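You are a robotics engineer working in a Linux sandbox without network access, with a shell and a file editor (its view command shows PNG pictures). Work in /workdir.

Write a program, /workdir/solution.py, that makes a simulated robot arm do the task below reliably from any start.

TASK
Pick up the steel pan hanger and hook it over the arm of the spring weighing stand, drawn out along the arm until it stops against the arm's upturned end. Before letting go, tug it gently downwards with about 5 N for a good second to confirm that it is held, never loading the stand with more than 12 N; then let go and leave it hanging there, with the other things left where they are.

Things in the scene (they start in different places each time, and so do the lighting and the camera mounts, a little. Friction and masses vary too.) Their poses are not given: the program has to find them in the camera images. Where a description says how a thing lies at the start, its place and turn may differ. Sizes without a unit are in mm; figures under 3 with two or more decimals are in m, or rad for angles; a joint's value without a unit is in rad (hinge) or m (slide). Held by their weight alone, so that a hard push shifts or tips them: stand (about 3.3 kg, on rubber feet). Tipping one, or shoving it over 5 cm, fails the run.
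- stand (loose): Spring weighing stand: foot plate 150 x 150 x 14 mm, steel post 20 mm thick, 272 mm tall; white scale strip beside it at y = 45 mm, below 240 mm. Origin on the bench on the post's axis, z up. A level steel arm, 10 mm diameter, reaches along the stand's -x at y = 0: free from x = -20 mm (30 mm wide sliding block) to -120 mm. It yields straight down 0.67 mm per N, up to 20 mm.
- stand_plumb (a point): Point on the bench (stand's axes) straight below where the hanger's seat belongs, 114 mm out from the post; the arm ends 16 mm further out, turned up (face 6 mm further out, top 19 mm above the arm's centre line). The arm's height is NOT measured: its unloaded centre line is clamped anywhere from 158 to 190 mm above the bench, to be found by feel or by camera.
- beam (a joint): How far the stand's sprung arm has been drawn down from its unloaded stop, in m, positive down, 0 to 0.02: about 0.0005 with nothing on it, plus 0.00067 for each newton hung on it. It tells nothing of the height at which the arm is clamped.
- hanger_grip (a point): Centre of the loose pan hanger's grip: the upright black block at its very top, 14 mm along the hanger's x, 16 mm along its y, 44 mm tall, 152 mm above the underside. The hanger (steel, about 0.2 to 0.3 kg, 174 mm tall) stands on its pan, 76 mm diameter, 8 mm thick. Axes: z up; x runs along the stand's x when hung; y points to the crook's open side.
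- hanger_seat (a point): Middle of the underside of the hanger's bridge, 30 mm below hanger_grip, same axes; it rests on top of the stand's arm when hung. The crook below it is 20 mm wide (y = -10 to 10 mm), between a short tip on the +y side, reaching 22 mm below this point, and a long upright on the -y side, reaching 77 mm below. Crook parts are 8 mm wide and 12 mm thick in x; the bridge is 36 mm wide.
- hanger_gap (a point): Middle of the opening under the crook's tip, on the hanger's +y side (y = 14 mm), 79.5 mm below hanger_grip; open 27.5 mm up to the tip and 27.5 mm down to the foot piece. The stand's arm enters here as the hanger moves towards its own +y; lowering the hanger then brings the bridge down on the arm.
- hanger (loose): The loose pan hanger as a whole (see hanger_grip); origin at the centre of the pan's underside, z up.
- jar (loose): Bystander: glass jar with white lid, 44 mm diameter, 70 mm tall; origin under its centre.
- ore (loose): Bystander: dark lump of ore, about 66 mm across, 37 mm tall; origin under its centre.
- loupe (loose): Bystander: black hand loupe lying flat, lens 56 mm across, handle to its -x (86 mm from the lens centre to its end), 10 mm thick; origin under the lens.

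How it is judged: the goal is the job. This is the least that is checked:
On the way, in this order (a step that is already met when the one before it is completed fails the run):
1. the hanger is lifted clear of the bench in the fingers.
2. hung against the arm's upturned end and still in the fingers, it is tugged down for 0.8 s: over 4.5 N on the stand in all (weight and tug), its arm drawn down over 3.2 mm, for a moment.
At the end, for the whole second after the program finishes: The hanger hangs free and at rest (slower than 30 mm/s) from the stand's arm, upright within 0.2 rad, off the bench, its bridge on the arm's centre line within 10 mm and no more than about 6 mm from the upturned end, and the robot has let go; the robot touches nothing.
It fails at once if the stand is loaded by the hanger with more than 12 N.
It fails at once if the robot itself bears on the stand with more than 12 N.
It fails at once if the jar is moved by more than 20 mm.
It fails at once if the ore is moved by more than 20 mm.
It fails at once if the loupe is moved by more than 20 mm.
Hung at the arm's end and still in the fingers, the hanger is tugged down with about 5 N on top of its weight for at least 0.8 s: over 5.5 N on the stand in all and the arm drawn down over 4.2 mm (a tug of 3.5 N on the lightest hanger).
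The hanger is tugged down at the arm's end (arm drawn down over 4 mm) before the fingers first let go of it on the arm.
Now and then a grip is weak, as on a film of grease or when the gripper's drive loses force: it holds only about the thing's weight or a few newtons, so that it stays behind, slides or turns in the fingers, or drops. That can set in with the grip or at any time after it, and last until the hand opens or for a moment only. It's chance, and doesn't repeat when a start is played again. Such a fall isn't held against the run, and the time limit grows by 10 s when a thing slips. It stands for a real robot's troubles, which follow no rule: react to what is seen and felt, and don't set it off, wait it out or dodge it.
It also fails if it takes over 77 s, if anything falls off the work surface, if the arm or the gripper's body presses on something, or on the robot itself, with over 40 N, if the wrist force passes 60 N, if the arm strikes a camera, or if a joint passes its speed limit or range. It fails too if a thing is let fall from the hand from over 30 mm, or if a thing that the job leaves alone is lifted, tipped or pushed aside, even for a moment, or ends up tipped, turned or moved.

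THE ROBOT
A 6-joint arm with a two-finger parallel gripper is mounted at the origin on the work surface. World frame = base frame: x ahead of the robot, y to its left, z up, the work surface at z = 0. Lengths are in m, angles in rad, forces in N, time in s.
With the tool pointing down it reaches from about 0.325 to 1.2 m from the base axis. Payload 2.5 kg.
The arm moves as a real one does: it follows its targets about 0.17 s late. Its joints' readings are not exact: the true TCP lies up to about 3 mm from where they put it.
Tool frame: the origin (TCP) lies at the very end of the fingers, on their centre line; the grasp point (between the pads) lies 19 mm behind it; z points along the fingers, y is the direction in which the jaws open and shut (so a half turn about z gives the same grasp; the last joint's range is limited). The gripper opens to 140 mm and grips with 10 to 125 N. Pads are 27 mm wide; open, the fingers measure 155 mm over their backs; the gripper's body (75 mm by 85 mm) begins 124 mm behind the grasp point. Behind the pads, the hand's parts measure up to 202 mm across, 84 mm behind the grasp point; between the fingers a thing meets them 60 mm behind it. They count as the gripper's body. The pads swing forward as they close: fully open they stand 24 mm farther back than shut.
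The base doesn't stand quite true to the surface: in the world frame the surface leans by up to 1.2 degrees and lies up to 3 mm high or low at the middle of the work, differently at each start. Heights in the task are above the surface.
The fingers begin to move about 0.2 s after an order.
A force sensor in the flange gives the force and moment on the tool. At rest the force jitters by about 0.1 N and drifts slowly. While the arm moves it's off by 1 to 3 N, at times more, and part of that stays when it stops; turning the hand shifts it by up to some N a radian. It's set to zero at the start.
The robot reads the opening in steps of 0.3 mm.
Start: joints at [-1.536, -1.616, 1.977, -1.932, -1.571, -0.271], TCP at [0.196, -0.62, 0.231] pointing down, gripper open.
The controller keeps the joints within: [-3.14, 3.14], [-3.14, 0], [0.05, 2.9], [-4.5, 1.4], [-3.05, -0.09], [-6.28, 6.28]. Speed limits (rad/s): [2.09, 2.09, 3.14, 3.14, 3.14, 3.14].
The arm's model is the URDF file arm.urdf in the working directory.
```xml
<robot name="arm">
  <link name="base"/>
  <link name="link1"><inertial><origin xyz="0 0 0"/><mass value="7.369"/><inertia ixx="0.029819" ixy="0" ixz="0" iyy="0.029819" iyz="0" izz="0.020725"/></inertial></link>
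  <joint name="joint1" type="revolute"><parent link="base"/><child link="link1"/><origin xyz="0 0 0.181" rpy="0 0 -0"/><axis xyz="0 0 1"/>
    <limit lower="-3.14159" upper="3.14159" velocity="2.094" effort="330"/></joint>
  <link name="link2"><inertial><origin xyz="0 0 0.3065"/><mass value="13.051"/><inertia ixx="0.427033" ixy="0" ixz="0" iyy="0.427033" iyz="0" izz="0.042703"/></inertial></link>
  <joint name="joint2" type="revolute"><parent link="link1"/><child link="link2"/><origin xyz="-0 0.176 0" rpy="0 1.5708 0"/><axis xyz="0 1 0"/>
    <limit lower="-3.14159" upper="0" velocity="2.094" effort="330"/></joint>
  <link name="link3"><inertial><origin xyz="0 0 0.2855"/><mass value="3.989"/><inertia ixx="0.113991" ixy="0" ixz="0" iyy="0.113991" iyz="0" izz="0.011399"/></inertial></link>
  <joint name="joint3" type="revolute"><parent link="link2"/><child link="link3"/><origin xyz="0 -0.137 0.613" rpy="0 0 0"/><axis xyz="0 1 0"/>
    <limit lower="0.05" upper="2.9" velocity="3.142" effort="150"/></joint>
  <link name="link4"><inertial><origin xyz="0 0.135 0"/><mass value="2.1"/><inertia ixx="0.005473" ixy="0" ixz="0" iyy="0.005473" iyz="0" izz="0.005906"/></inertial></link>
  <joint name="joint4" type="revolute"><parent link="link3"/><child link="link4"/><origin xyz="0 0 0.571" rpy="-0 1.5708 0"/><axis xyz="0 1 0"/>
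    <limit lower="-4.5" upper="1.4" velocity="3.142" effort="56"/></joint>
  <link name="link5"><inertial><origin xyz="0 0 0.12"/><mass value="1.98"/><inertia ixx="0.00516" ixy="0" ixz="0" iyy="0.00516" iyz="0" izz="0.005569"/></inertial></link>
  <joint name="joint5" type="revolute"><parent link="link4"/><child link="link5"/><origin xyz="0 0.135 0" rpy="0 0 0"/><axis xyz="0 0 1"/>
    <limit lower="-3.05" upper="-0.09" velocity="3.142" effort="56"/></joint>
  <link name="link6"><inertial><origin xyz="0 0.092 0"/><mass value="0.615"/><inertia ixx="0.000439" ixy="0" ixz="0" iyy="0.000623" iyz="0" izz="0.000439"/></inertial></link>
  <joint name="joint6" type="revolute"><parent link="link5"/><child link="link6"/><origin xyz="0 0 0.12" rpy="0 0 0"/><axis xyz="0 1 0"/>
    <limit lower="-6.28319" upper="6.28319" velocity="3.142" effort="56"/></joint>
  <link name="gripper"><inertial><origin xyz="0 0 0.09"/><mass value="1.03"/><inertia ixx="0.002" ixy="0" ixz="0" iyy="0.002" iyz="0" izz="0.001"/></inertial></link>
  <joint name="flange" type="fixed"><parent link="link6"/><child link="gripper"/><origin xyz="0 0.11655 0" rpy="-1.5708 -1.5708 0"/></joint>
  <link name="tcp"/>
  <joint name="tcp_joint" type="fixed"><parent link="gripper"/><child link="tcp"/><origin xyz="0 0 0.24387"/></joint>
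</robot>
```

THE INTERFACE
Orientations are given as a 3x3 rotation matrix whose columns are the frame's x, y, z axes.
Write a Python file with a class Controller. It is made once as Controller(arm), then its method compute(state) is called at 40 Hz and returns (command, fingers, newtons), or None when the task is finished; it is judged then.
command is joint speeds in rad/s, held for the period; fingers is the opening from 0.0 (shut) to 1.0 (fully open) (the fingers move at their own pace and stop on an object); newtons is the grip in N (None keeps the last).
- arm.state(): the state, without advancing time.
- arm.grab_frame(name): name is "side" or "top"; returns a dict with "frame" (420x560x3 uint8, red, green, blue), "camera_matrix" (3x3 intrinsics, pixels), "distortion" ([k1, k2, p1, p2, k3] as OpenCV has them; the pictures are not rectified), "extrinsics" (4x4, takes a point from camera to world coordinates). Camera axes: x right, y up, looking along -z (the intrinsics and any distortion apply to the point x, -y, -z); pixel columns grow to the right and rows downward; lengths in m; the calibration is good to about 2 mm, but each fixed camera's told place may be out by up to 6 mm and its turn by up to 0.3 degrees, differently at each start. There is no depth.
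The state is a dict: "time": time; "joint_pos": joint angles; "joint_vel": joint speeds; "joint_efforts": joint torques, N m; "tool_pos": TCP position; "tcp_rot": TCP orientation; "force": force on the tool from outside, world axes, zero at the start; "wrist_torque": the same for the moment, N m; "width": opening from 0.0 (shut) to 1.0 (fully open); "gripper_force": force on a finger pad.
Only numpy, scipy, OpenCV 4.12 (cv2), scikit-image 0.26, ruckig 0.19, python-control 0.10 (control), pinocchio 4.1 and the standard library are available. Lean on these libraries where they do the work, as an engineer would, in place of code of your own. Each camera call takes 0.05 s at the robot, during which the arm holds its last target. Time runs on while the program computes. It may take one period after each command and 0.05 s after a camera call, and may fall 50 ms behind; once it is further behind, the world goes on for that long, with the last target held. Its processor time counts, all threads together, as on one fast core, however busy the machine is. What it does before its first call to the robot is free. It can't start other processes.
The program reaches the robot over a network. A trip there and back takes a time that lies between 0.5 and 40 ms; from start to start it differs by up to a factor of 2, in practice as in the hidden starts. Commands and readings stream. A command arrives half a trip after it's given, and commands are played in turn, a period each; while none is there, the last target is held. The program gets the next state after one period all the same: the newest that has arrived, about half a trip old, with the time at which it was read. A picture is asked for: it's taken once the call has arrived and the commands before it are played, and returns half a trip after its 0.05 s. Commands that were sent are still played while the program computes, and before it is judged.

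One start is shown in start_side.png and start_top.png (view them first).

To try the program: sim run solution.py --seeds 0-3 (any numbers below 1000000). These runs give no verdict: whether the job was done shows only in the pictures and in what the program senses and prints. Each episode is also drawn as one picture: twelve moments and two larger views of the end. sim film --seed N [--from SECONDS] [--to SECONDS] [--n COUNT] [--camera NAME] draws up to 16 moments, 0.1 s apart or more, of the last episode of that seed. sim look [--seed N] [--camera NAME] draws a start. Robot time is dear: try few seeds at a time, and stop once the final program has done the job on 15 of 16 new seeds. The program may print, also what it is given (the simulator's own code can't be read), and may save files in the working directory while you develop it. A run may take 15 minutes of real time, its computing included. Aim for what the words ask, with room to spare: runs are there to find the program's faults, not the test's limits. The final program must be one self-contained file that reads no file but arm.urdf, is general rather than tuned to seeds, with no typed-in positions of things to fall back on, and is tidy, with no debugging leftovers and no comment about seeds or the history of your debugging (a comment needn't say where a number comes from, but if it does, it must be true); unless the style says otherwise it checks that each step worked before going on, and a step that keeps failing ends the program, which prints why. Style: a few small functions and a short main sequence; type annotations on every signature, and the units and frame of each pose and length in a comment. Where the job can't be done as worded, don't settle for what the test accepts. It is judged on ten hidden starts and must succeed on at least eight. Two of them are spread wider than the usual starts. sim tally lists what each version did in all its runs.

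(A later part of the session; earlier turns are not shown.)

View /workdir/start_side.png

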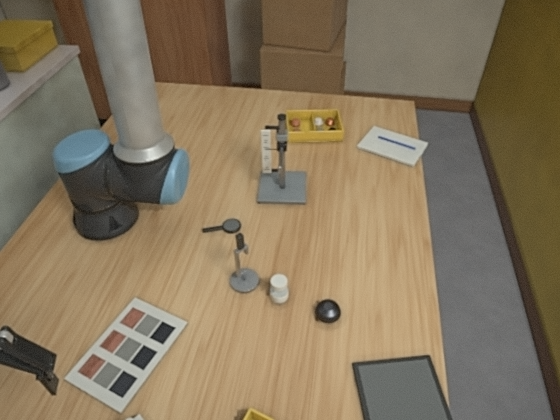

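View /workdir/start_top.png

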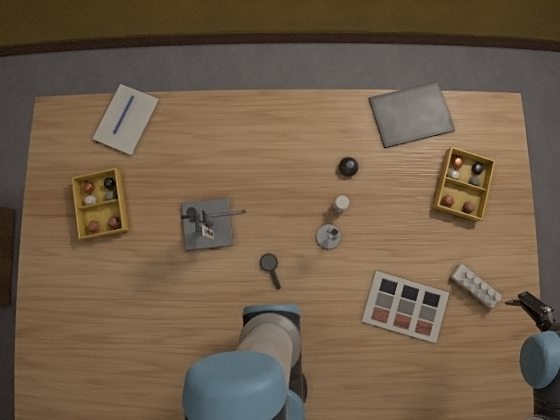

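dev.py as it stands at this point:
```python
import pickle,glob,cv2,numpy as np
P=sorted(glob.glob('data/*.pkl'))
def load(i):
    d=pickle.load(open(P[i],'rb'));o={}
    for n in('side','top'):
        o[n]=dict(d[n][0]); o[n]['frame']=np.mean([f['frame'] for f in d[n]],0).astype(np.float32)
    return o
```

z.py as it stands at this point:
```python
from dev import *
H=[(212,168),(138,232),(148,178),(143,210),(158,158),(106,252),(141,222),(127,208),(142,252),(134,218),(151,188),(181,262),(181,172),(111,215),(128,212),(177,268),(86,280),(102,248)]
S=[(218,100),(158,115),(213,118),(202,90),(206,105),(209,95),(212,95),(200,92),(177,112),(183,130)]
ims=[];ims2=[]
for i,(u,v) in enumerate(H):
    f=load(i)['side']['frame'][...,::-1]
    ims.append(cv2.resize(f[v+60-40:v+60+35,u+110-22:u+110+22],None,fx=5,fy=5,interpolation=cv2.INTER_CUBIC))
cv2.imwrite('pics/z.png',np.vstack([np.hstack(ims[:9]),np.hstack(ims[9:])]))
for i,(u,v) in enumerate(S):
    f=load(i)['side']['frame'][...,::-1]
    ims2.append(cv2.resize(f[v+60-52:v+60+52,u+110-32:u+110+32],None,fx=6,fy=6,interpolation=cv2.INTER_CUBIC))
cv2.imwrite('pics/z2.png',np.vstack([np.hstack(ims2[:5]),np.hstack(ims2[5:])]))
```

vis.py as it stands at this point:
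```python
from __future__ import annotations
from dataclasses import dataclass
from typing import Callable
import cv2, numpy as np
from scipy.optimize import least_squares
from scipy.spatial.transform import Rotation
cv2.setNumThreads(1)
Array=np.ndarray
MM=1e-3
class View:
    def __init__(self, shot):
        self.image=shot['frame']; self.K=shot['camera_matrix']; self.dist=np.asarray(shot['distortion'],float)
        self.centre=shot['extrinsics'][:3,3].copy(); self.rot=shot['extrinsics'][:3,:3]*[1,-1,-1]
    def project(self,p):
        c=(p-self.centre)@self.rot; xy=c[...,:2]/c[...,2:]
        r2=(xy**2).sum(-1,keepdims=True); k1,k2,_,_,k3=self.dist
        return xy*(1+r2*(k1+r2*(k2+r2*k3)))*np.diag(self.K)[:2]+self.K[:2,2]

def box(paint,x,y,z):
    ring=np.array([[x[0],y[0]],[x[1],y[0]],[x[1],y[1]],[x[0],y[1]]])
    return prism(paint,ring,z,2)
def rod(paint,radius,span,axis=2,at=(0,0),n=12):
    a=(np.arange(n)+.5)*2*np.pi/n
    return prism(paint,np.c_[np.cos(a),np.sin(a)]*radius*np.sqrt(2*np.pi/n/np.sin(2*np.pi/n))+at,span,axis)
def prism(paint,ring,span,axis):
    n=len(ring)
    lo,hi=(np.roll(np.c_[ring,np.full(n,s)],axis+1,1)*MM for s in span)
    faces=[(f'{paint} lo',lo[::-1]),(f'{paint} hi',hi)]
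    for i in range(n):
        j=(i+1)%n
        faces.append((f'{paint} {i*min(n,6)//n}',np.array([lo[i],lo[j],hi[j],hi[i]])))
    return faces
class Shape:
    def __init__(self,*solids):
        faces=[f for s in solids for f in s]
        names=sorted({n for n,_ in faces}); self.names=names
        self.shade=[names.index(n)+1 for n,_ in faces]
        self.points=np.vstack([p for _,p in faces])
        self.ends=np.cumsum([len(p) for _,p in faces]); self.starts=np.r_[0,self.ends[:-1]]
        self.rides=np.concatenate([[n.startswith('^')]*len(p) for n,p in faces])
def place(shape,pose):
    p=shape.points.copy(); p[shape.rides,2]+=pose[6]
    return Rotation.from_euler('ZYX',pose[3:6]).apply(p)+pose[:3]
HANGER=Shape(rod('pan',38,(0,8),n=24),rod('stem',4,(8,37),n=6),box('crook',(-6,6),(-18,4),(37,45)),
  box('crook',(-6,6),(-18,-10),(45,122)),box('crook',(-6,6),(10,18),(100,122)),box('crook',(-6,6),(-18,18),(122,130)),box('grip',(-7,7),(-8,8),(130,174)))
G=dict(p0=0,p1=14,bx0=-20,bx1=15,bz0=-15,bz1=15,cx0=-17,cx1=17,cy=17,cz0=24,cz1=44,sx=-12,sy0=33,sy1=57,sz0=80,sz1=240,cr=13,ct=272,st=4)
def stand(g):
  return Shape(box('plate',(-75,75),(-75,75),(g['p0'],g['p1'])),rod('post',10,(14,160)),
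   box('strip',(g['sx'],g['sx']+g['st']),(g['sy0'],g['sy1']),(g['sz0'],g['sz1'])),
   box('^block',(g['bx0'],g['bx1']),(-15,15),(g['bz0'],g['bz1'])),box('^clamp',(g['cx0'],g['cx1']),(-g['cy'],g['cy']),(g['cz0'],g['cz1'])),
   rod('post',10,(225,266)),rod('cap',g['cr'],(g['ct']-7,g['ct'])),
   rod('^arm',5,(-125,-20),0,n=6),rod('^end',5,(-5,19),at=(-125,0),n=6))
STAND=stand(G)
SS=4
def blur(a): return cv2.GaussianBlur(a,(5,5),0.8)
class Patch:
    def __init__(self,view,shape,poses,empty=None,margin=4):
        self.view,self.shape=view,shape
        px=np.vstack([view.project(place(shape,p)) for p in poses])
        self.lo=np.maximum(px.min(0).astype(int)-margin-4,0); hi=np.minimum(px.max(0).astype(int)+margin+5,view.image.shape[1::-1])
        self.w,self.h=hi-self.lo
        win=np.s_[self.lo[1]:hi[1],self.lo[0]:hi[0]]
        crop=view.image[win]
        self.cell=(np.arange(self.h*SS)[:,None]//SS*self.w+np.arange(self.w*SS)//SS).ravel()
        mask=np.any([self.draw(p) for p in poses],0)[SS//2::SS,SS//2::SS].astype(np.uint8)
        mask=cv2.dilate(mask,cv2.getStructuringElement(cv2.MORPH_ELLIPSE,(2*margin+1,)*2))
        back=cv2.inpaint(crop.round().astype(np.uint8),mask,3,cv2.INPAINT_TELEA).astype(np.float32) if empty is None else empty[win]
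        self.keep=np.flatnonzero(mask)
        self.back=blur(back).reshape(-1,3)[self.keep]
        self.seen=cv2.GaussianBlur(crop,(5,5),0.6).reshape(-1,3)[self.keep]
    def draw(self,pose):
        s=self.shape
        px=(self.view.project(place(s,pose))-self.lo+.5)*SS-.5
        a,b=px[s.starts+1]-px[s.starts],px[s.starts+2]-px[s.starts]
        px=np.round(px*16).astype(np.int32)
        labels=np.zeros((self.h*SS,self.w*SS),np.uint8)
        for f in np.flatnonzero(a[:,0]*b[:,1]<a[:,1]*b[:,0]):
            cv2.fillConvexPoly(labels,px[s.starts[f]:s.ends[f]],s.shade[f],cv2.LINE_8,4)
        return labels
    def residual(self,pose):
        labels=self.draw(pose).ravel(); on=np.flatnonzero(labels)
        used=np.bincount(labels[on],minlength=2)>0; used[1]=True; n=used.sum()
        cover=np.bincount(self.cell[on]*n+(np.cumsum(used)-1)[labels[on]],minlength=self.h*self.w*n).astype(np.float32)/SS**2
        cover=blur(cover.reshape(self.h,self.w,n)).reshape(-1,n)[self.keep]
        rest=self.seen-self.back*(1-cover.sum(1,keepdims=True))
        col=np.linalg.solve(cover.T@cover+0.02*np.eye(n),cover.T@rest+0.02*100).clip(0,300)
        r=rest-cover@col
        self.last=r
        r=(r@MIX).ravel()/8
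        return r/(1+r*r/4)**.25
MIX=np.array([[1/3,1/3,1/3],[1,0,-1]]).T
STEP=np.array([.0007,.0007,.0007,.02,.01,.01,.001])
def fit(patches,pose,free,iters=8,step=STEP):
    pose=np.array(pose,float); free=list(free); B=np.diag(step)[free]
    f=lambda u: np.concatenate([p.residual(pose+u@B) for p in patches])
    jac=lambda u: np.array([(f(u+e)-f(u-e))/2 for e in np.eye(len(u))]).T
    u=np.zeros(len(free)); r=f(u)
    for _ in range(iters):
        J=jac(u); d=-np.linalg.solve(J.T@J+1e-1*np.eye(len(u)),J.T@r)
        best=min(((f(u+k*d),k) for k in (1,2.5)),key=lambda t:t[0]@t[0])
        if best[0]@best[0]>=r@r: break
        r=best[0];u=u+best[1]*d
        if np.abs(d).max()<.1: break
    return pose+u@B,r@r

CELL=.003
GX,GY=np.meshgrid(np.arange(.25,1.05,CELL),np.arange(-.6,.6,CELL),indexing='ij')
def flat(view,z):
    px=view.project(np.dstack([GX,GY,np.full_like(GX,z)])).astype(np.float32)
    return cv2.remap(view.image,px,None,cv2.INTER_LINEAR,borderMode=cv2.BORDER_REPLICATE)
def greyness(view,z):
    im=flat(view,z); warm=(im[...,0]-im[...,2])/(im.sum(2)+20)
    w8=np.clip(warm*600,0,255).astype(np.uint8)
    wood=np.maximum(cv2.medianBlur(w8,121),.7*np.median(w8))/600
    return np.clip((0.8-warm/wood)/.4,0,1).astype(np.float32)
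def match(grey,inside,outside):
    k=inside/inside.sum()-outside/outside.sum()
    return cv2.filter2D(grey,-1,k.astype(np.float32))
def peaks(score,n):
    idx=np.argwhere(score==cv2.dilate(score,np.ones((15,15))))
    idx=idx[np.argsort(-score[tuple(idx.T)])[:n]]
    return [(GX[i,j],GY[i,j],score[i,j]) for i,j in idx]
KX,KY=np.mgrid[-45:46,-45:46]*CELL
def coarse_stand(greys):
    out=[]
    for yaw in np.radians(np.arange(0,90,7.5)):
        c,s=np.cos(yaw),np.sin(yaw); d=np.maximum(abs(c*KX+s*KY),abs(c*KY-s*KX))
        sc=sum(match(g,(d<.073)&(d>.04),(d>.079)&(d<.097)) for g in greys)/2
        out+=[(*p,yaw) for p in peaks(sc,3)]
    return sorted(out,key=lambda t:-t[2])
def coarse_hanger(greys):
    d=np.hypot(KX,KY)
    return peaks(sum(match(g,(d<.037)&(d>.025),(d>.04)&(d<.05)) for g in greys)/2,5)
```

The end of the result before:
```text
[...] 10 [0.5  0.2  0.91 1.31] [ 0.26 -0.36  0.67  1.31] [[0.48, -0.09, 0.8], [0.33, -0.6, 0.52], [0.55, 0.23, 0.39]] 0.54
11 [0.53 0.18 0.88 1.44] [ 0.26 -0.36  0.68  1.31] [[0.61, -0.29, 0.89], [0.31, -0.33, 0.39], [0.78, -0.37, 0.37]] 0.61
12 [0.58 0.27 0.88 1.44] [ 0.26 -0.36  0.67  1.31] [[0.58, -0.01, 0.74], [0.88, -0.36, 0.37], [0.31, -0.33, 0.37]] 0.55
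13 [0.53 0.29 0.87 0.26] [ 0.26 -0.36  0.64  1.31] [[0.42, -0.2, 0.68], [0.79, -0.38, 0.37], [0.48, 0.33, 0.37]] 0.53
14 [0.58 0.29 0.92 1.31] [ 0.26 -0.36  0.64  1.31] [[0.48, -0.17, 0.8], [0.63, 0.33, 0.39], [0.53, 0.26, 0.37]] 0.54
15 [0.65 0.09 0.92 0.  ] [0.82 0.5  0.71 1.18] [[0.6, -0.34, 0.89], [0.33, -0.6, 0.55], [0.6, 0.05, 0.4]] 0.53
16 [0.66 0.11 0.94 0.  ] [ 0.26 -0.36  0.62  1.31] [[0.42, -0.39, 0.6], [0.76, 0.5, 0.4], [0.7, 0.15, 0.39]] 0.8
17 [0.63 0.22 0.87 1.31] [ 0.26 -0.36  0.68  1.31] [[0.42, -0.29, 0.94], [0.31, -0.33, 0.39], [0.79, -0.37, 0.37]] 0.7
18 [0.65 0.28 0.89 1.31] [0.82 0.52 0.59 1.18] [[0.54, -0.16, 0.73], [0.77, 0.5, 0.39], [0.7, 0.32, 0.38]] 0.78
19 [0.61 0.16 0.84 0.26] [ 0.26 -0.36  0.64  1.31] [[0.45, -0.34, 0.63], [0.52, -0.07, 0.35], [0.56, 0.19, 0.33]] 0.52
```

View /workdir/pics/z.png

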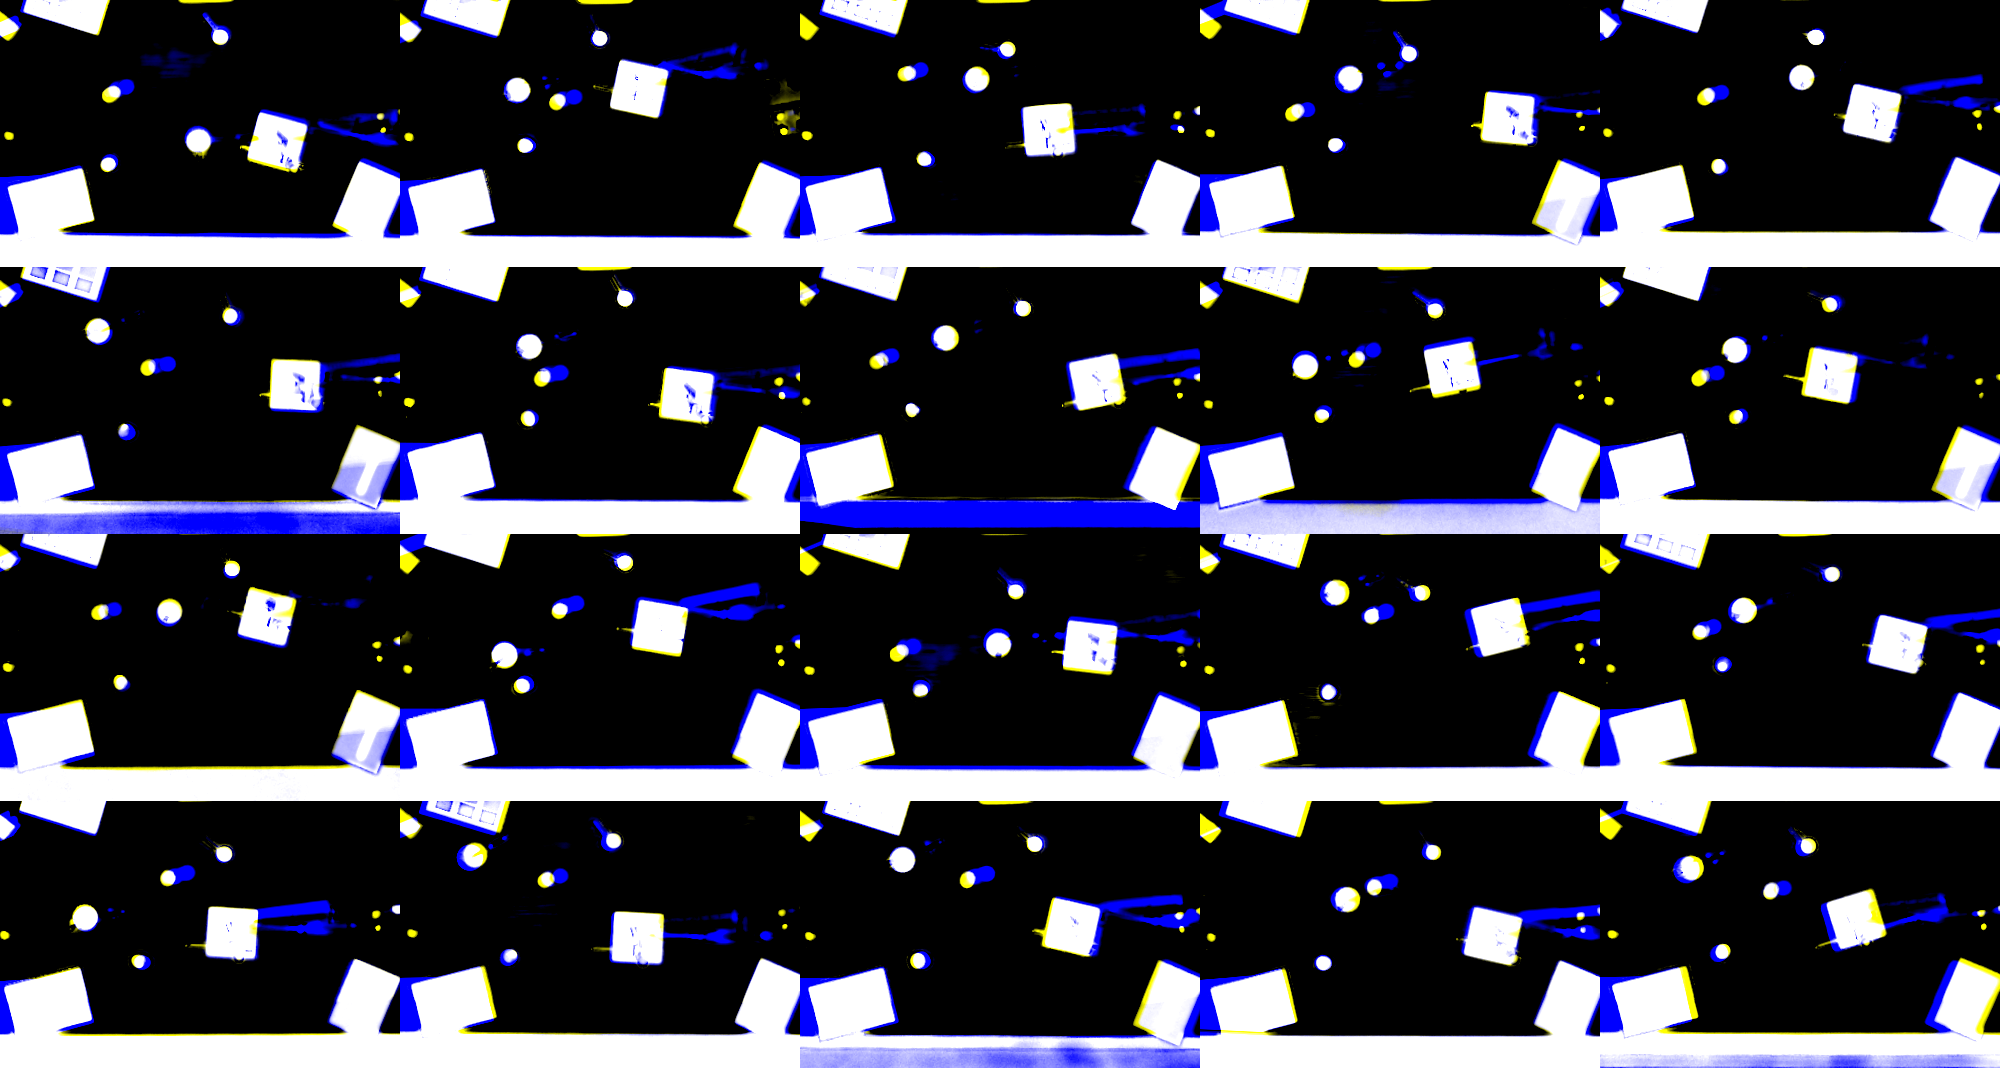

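```bash
cd /workdir; cat >> vis.py <<'E'
def agree(scores):
    """scores[view][k] maps"""
    near=[[cv2.dilate(s,np.ones((11,11))) for s in ss] for ss in scores]
    tot=np.sum(near,0)
    k,i,j=np.unravel_index(np.argmax(tot+.05*np.sum(scores,0)),tot.shape)
    out=[]
    for ss in scores:
        win=np.s_[max(i-8,0):i+9,max(j-8,0):j+9]; b=np.argmax(ss[k][win])
        out.append((GX[win].flat[b],GY[win].flat[b]))
    return k,out,tot[k,i,j]/2
YAWS=np.radians(np.arange(45,135,7.5))
def spot_stand(greys):
    sc=[[],[]]
    for yaw in YAWS:
        c,s=np.cos(yaw),np.sin(yaw); d=np.maximum(abs(c*KX+s*KY),abs(c*KY-s*KX))
        for o,g in zip(sc,greys): o.append(match(g,(d<.073)&(d>.04),(d>.079)&(d<.097)))
    k,xy,s=agree(sc); return [np.array([*p,0,YAWS[k],0,0,.174]) for p in xy],s
def spot_hanger(greys):
    d=np.hypot(KX,KY)
    k,xy,s=agree([[match(g,(d<.037)&(d>.025),(d>.04)&(d<.05))] for g in greys]); return [np.array([*p,0,0,0,0,0]) for p in xy],s
def show(patch,pose,z=5):
    patch.residual(pose)
    lo=patch.lo; crop=patch.view.image[lo[1]:lo[1]+patch.h,lo[0]:lo[0]+patch.w]
    m=crop.copy().reshape(-1,3); m[patch.keep]=patch.seen-patch.last
    big=lambda a: cv2.resize(a.reshape(crop.shape),None,fx=z,fy=z,interpolation=cv2.INTER_CUBIC)
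    return np.hstack([big(crop),big(m)])[...,::-1].clip(0,255).astype(np.uint8)
def sheet(ims,cols,path):
    h=max(i.shape[0] for i in ims);w=max(i.shape[1] for i in ims)
    ims=[np.pad(i,((0,h-i.shape[0]),(0,w-i.shape[1]),(0,0))) for i in ims]
    ims+=[ims[0]*0]*(-len(ims)%cols)
    cv2.imwrite(path,np.vstack([np.hstack(ims[k:k+cols]) for k in range(0,len(ims),cols)]))
E
cat > t2.py <<'E'
from dev import *; from vis import *; import time
np.set_printoptions(suppress=True,linewidth=200)
ims=[];ims2=[];res=[]
for i in range(20):
    d=load(i)
    V=[View(d[n]) for n in('side','top')]
    g=[greyness(v,.011) for v in V]
    ps,s=spot_stand(g);t=time.process_time();o=[]
    for v,p in zip(V,ps):
        pa=Patch(v,STAND,[p+[0,0,0,0,0,0,e] for e in(-.016,0,.016)])
        p,c=fit([pa],p,[0,1,3])
        hs=np.arange(.154,.196,.004);cs=[(pa.residual(np.r_[p[:6],h])**2).sum() for h in hs]; p[6]=hs[np.argmin(cs)]
        p,c=fit([pa],p,[0,1,3,6]);o.append(p)
        (ims if v is V[0] else ims2).append(show(pa,p,3))
    res.append(o)
    print(i,round(s,2),[np.round(p[[0,1,3,6]]*[1e3,1e3,57.3,1e3],1) for p in o],round(time.process_time()-t,2))
pickle.dump(res,open('stand.pk','wb'))
sheet(ims[:12],4,'pics/z.png');sheet(ims2[:12],4,'pics/z2.png')
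E
OMP_NUM_THREADS=1 python t2.py
```

View /workdir/pics/z.png

View /workdir/pics/z2.png

```text
0 0.94 [array([666.2, 231.6,  75.7, 178.8]), array([677.1, 226.6,  75. , 160.1])] 0.53
1 0.92 [array([511.1, 116. ,  77.8, 170. ]), array([514.9, 115.3,  77.1, 180.4])] 0.48
2 0.93 [array([635.7, 140.9,  95.4, 162. ]), array([635.1, 141.9,  94.6, 166.1])] 0.48
3 0.93 [array([600.2, 327.9,  85.3, 162. ]), array([605.9, 319.3,  84.8, 148.8])] 0.38
4 0.93 [array([586.6, 215.4,  77.9, 178.3]), array([587.5, 214.2,  77.2, 186. ])] 0.37
5 0.94 [array([608.2, 288.4,  87.4, 189.4]), array([602.3, 280. ,  87.5, 173.2])] 0.42
6 0.94 [array([626.7, 264.5,  83.3, 168.6]), array([633.5, 254.9,  82.3, 158.3])] 0.43
7 0.93 [array([594.8, 279.8, 102.2, 186.2]), array([596.2, 289.6, 102.3, 183. ])] 0.41
8 0.93 [array([546.7, 153.3, 102. , 182. ]), array([557.1, 153.5, 101.5, 186.7])] 0.48
9 0.93 [array([570.8,  98.1,  81.1, 170. ]), array([576.9,  85.9,  79.9, 178. ])] 0.31
10 0.93 [array([500.4, 195.5,  78.2, 166. ]), array([496. , 199.3,  76. , 143. ])] 0.37
11 0.93 [array([518.3, 171.8,  82.6, 171.2]), array([530. , 176.9,  81. , 153.6])] 0.5
12 0.93 [array([579.2, 267.5,  83.4, 162. ]), array([588.8, 266.7,  83.3, 151.5])] 0.3
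13 0.95 [array([529. , 281.2, 105.1, 178.4]), array([527.5, 298.2, 104.1, 178. ])] 0.38
14 0.93 [array([576.5, 287.8,  77.3, 178. ]), array([579.1, 290.8,  75.5, 158. ])] 0.44
15 0.92 [array([644.7,  91.7,  87.2, 179.4]), array([641.6,  92.2,  86.7, 190.8])] 0.51
16 0.95 [array([659.7, 105.8,  88.2, 166.2]), array([657.2, 111.6,  87.5, 170.1])] 0.5
17 0.92 [array([622.2, 221.8,  77.9, 190.4]), array([627.4, 209.4,  77. , 174. ])] 0.37
18 0.9 [array([647.7, 270.8,  79. , 170. ]), array([653.6, 275.4,  77.1, 154.1])] 0.47
19 0.95 [array([614. , 151.5, 107.9, 165.2]), array([603.8, 166.6, 106.7, 185.9])] 0.46
```

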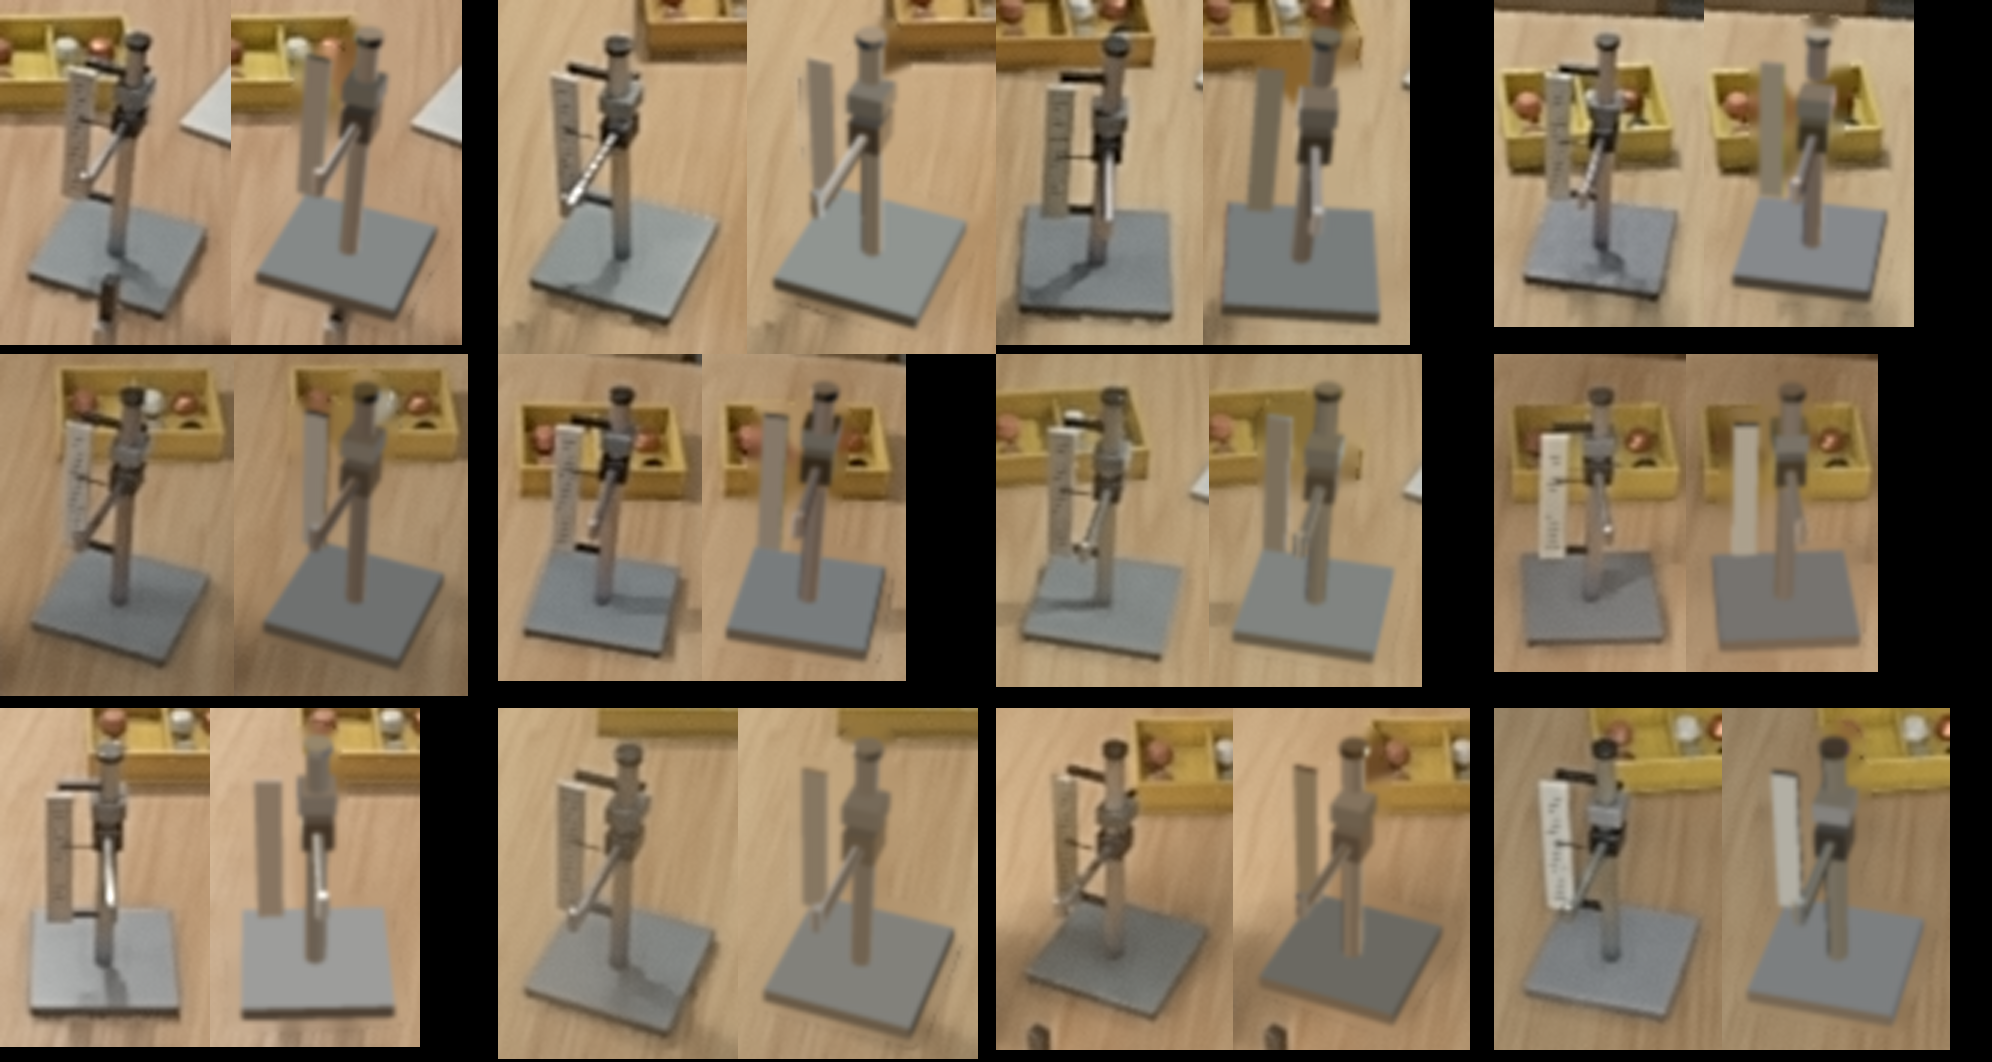

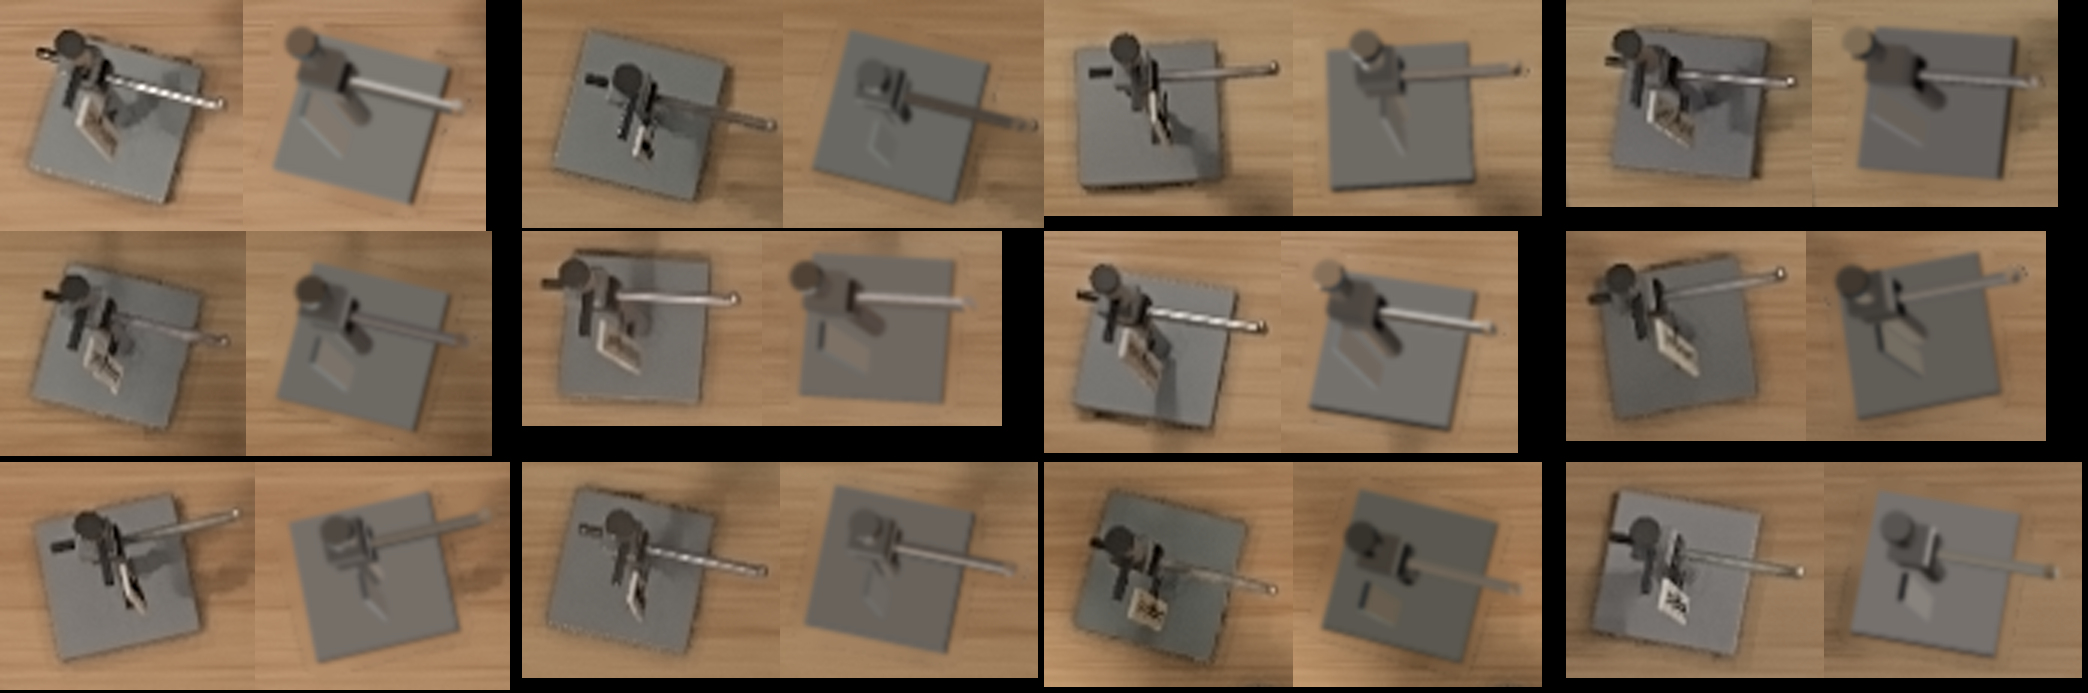

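```bash
cd /workdir; python - <<'E'
s=open('vis.py').read()
s=s.replace("def __init__(self, shot):\n","def __init__(self, shot, sign=0):\n        self.sign=sign\n")
s=s.replace("def place(shape,pose):","def place(shape,pose,sign):").replace("apply(p)+pose[:3]","apply(p)+pose[:3]+[sign*pose[7],0,0]")
s=s.replace("place(shape,p))","place(shape,p,view.sign))").replace("place(s,pose)","place(s,pose,self.view.sign)")
s=s.replace(".01,.01,.001])",".005,.005,.001,.0007])").replace(".0007,.02,",".0007,.01,")
s=s.replace("0,0,.174])","0,0,.174,0])").replace("[*p,0,0,0,0,0]","[*p,0,0,0,0,0,0]")
s=s.replace("sx=-12,sy0=33,sy1=57,sz0=80,sz1=240","kz=228,kx=0,ky=48,lz=92,sx=-22,sy0=32,sy1=58,sz0=86,sz1=236")
s=s.replace("   box('strip'","   box('stay',(g['kx']-4,g['kx']+4),(10,g['ky']),(g['lz']-3,g['lz']+3)),box('stay',(g['kx']-4,g['kx']+4),(10,g['ky']),(g['kz']-3,g['kz']+3)),\n   box('strip'")
s+='''
def merge(views,poses,height):
    A=[];b=[]
    for v,p in zip(views,poses):
        pt=p[:3]+[0,0,height]; r=pt-v.centre; r/=np.linalg.norm(r); Q=np.eye(3)-np.outer(r,r)
        A.append(np.c_[Q,Q[:,0]*v.sign]); b.append(Q@pt)
    x=np.linalg.lstsq(np.vstack(A),np.concatenate(b),rcond=None)[0]
    return np.r_[x[:3]-[0,0,height],poses[0][3:7],x[3]]
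'''
open('vis.py','w').write(s)
E
cat > t3.py <<'E'
from dev import *; from vis import *; import time,vis
np.set_printoptions(suppress=True,linewidth=200)
res=pickle.load(open('stand.pk','rb'));D=[]
for i in range(20):
    d=load(i);V=[View(d[n],s) for n,s in(('side',1),('top',-1))]
    p=merge(V,[np.r_[q,0] for q in res[i]],.03)
    D.append([[Patch(v,STAND,[np.r_[p[:6],h,p[7]] for h in(.158,.174,.19)]) for v in V],p])
g=dict(G)
def setg(g):
    S=stand(g)
    for pas,p in D:
        for pa in pas: pa.shape=S
def tot(g):
    setg(g); return sum((pa.residual(p)**2).sum() for pas,p in D for pa in pas)
for it in range(5):
    setg(g)
    for d in D: d[1],c=fit(d[0],d[1],range(8))
    c=tot(g)
    for k in g:
        if k in('p1','bx0'): continue
        for st in (3,1):
          for sg in(1,-1):
            while True:
                g2=dict(g);g2[k]+=sg*st;c2=tot(g2)
                if c2<c: g,c=g2,c2
                else: break
    print(c,g,flush=True)
setg(g)
for i,(pas,p) in enumerate(D): print(i,np.round(p*[1e3,1e3,1e3,57.3,57.3,57.3,1e3,1e3],1))
sheet([show(d[0][0],d[1],4) for d in D[:6]]+[show(d[0][1],d[1],4) for d in D[:3]],3,'pics/z.png')
E
time OMP_NUM_THREADS=1 python t3.py
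```

View /workdir/pics/z.png

```text
268973.8749892157 {'p0': 0, 'p1': 14, 'bx0': -20, 'bx1': 8, 'bz0': -11, 'bz1': 7, 'cx0': -16, 'cx1': 16, 'cy': 16, 'cz0': 22, 'cz1': 44, 'kz': 232, 'kx': -5, 'ky': 49, 'lz': 77, 'sx': -23, 'sy0': 32, 'sy1': 58, 'sz0': 85, 'sz1': 236, 'cr': 13, 'ct': 270, 'st': 5}
261878.08612822974 {'p0': -1, 'p1': 14, 'bx0': -20, 'bx1': 8, 'bz0': -10, 'bz1': 7, 'cx0': -16, 'cx1': 16, 'cy': 15, 'cz0': 21, 'cz1': 44, 'kz': 234, 'kx': -5, 'ky': 48, 'lz': 79, 'sx': -24, 'sy0': 32, 'sy1': 58, 'sz0': 85, 'sz1': 236, 'cr': 13, 'ct': 270, 'st': 6}
260073.1160347017 {'p0': -1, 'p1': 14, 'bx0': -20, 'bx1': 8, 'bz0': -10, 'bz1': 7, 'cx0': -16, 'cx1': 18, 'cy': 15, 'cz0': 21, 'cz1': 43, 'kz': 235, 'kx': -6, 'ky': 48, 'lz': 80, 'sx': -24, 'sy0': 32, 'sy1': 58, 'sz0': 85, 'sz1': 235, 'cr': 13, 'ct': 269, 'st': 6}
259540.33090501014 {'p0': -1, 'p1': 14, 'bx0': -20, 'bx1': 8, 'bz0': -10, 'bz1': 7, 'cx0': -16, 'cx1': 18, 'cy': 15, 'cz0': 21, 'cz1': 43, 'kz': 235, 'kx': -6, 'ky': 48, 'lz': 80, 'sx': -24, 'sy0': 32, 'sy1': 58, 'sz0': 85, 'sz1': 235, 'cr': 13, 'ct': 269, 'st': 6}
259540.33090501014 {'p0': -1, 'p1': 14, 'bx0': -20, 'bx1': 8, 'bz0': -10, 'bz1': 7, 'cx0': -16, 'cx1': 18, 'cy': 15, 'cz0': 21, 'cz1': 43, 'kz': 235, 'kx': -6, 'ky': 48, 'lz': 80, 'sx': -24, 'sy0': 32, 'sy1': 58, 'sz0': 85, 'sz1': 235, 'cr': 13, 'ct': 269, 'st': 6}
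0 [672.2 226.    7.   75.1  -2.   -0.  182.7  -3.7]
1 [514.  114.3   4.4  77.6  -2.4  -0.1 176.4  -0. ]
2 [636.2 141.7   0.7  95.9  -1.2  -0.7 159.6   0.7]
3 [602.5 317.4  11.3  84.7  -2.6  -0.1 161.1  -0.4]
4 [586.8 213.6   3.6  77.2  -1.1   0.8 178.2   0.1]
5 [605.5 279.5   8.9  87.3  -1.7   0.4 189.1   3.7]
6 [629.9 253.7  12.1  82.6  -2.7  -0.2 165.7  -0. ]
7 [594.6 291.5  -6.3 102.3  -1.4   0.2 185.5  -2. ]
8 [550.5 154.4   0.  101.6  -1.3   0.8 179.5  -6.1]
9 [574.   85.2  14.8  79.3  -2.1   0.9 173.8   0.4]
10 [499.6 199.1   0.3  76.   -1.2  -0.4 164.7   3.7]
11 [526.2 176.1  -1.   81.   -0.7  -0.9 170.9  -4. ]
12 [583.4 267.3   3.   83.4  -1.6   0.9 161.3  -4. ]
13 [527.7 300.6 -13.9 104.4  -0.6  -0.1 181.   -1.4]
14 [578.2 291.7  -0.3  76.1  -2.3   0.5 177.3  -0.4]
15 [643.5  92.8   1.7  86.6  -0.6   0.1 179.2   2. ]
16 [659.3 109.6  -0.1  87.7  -2.   -0.  163.3   1.4]
17 [624.6 208.2  14.8  77.3  -2.4  -0.7 189.1   0.7]
18 [652.8 275.4   0.1  77.   -1.9  -0.8 170.4  -1. ]
19 [607.7 168.7 -16.4 107.4  -0.6   1.2 168.    1. ]

real	1m53.273s
user	1m45.279s
sys	0m7.886s
```

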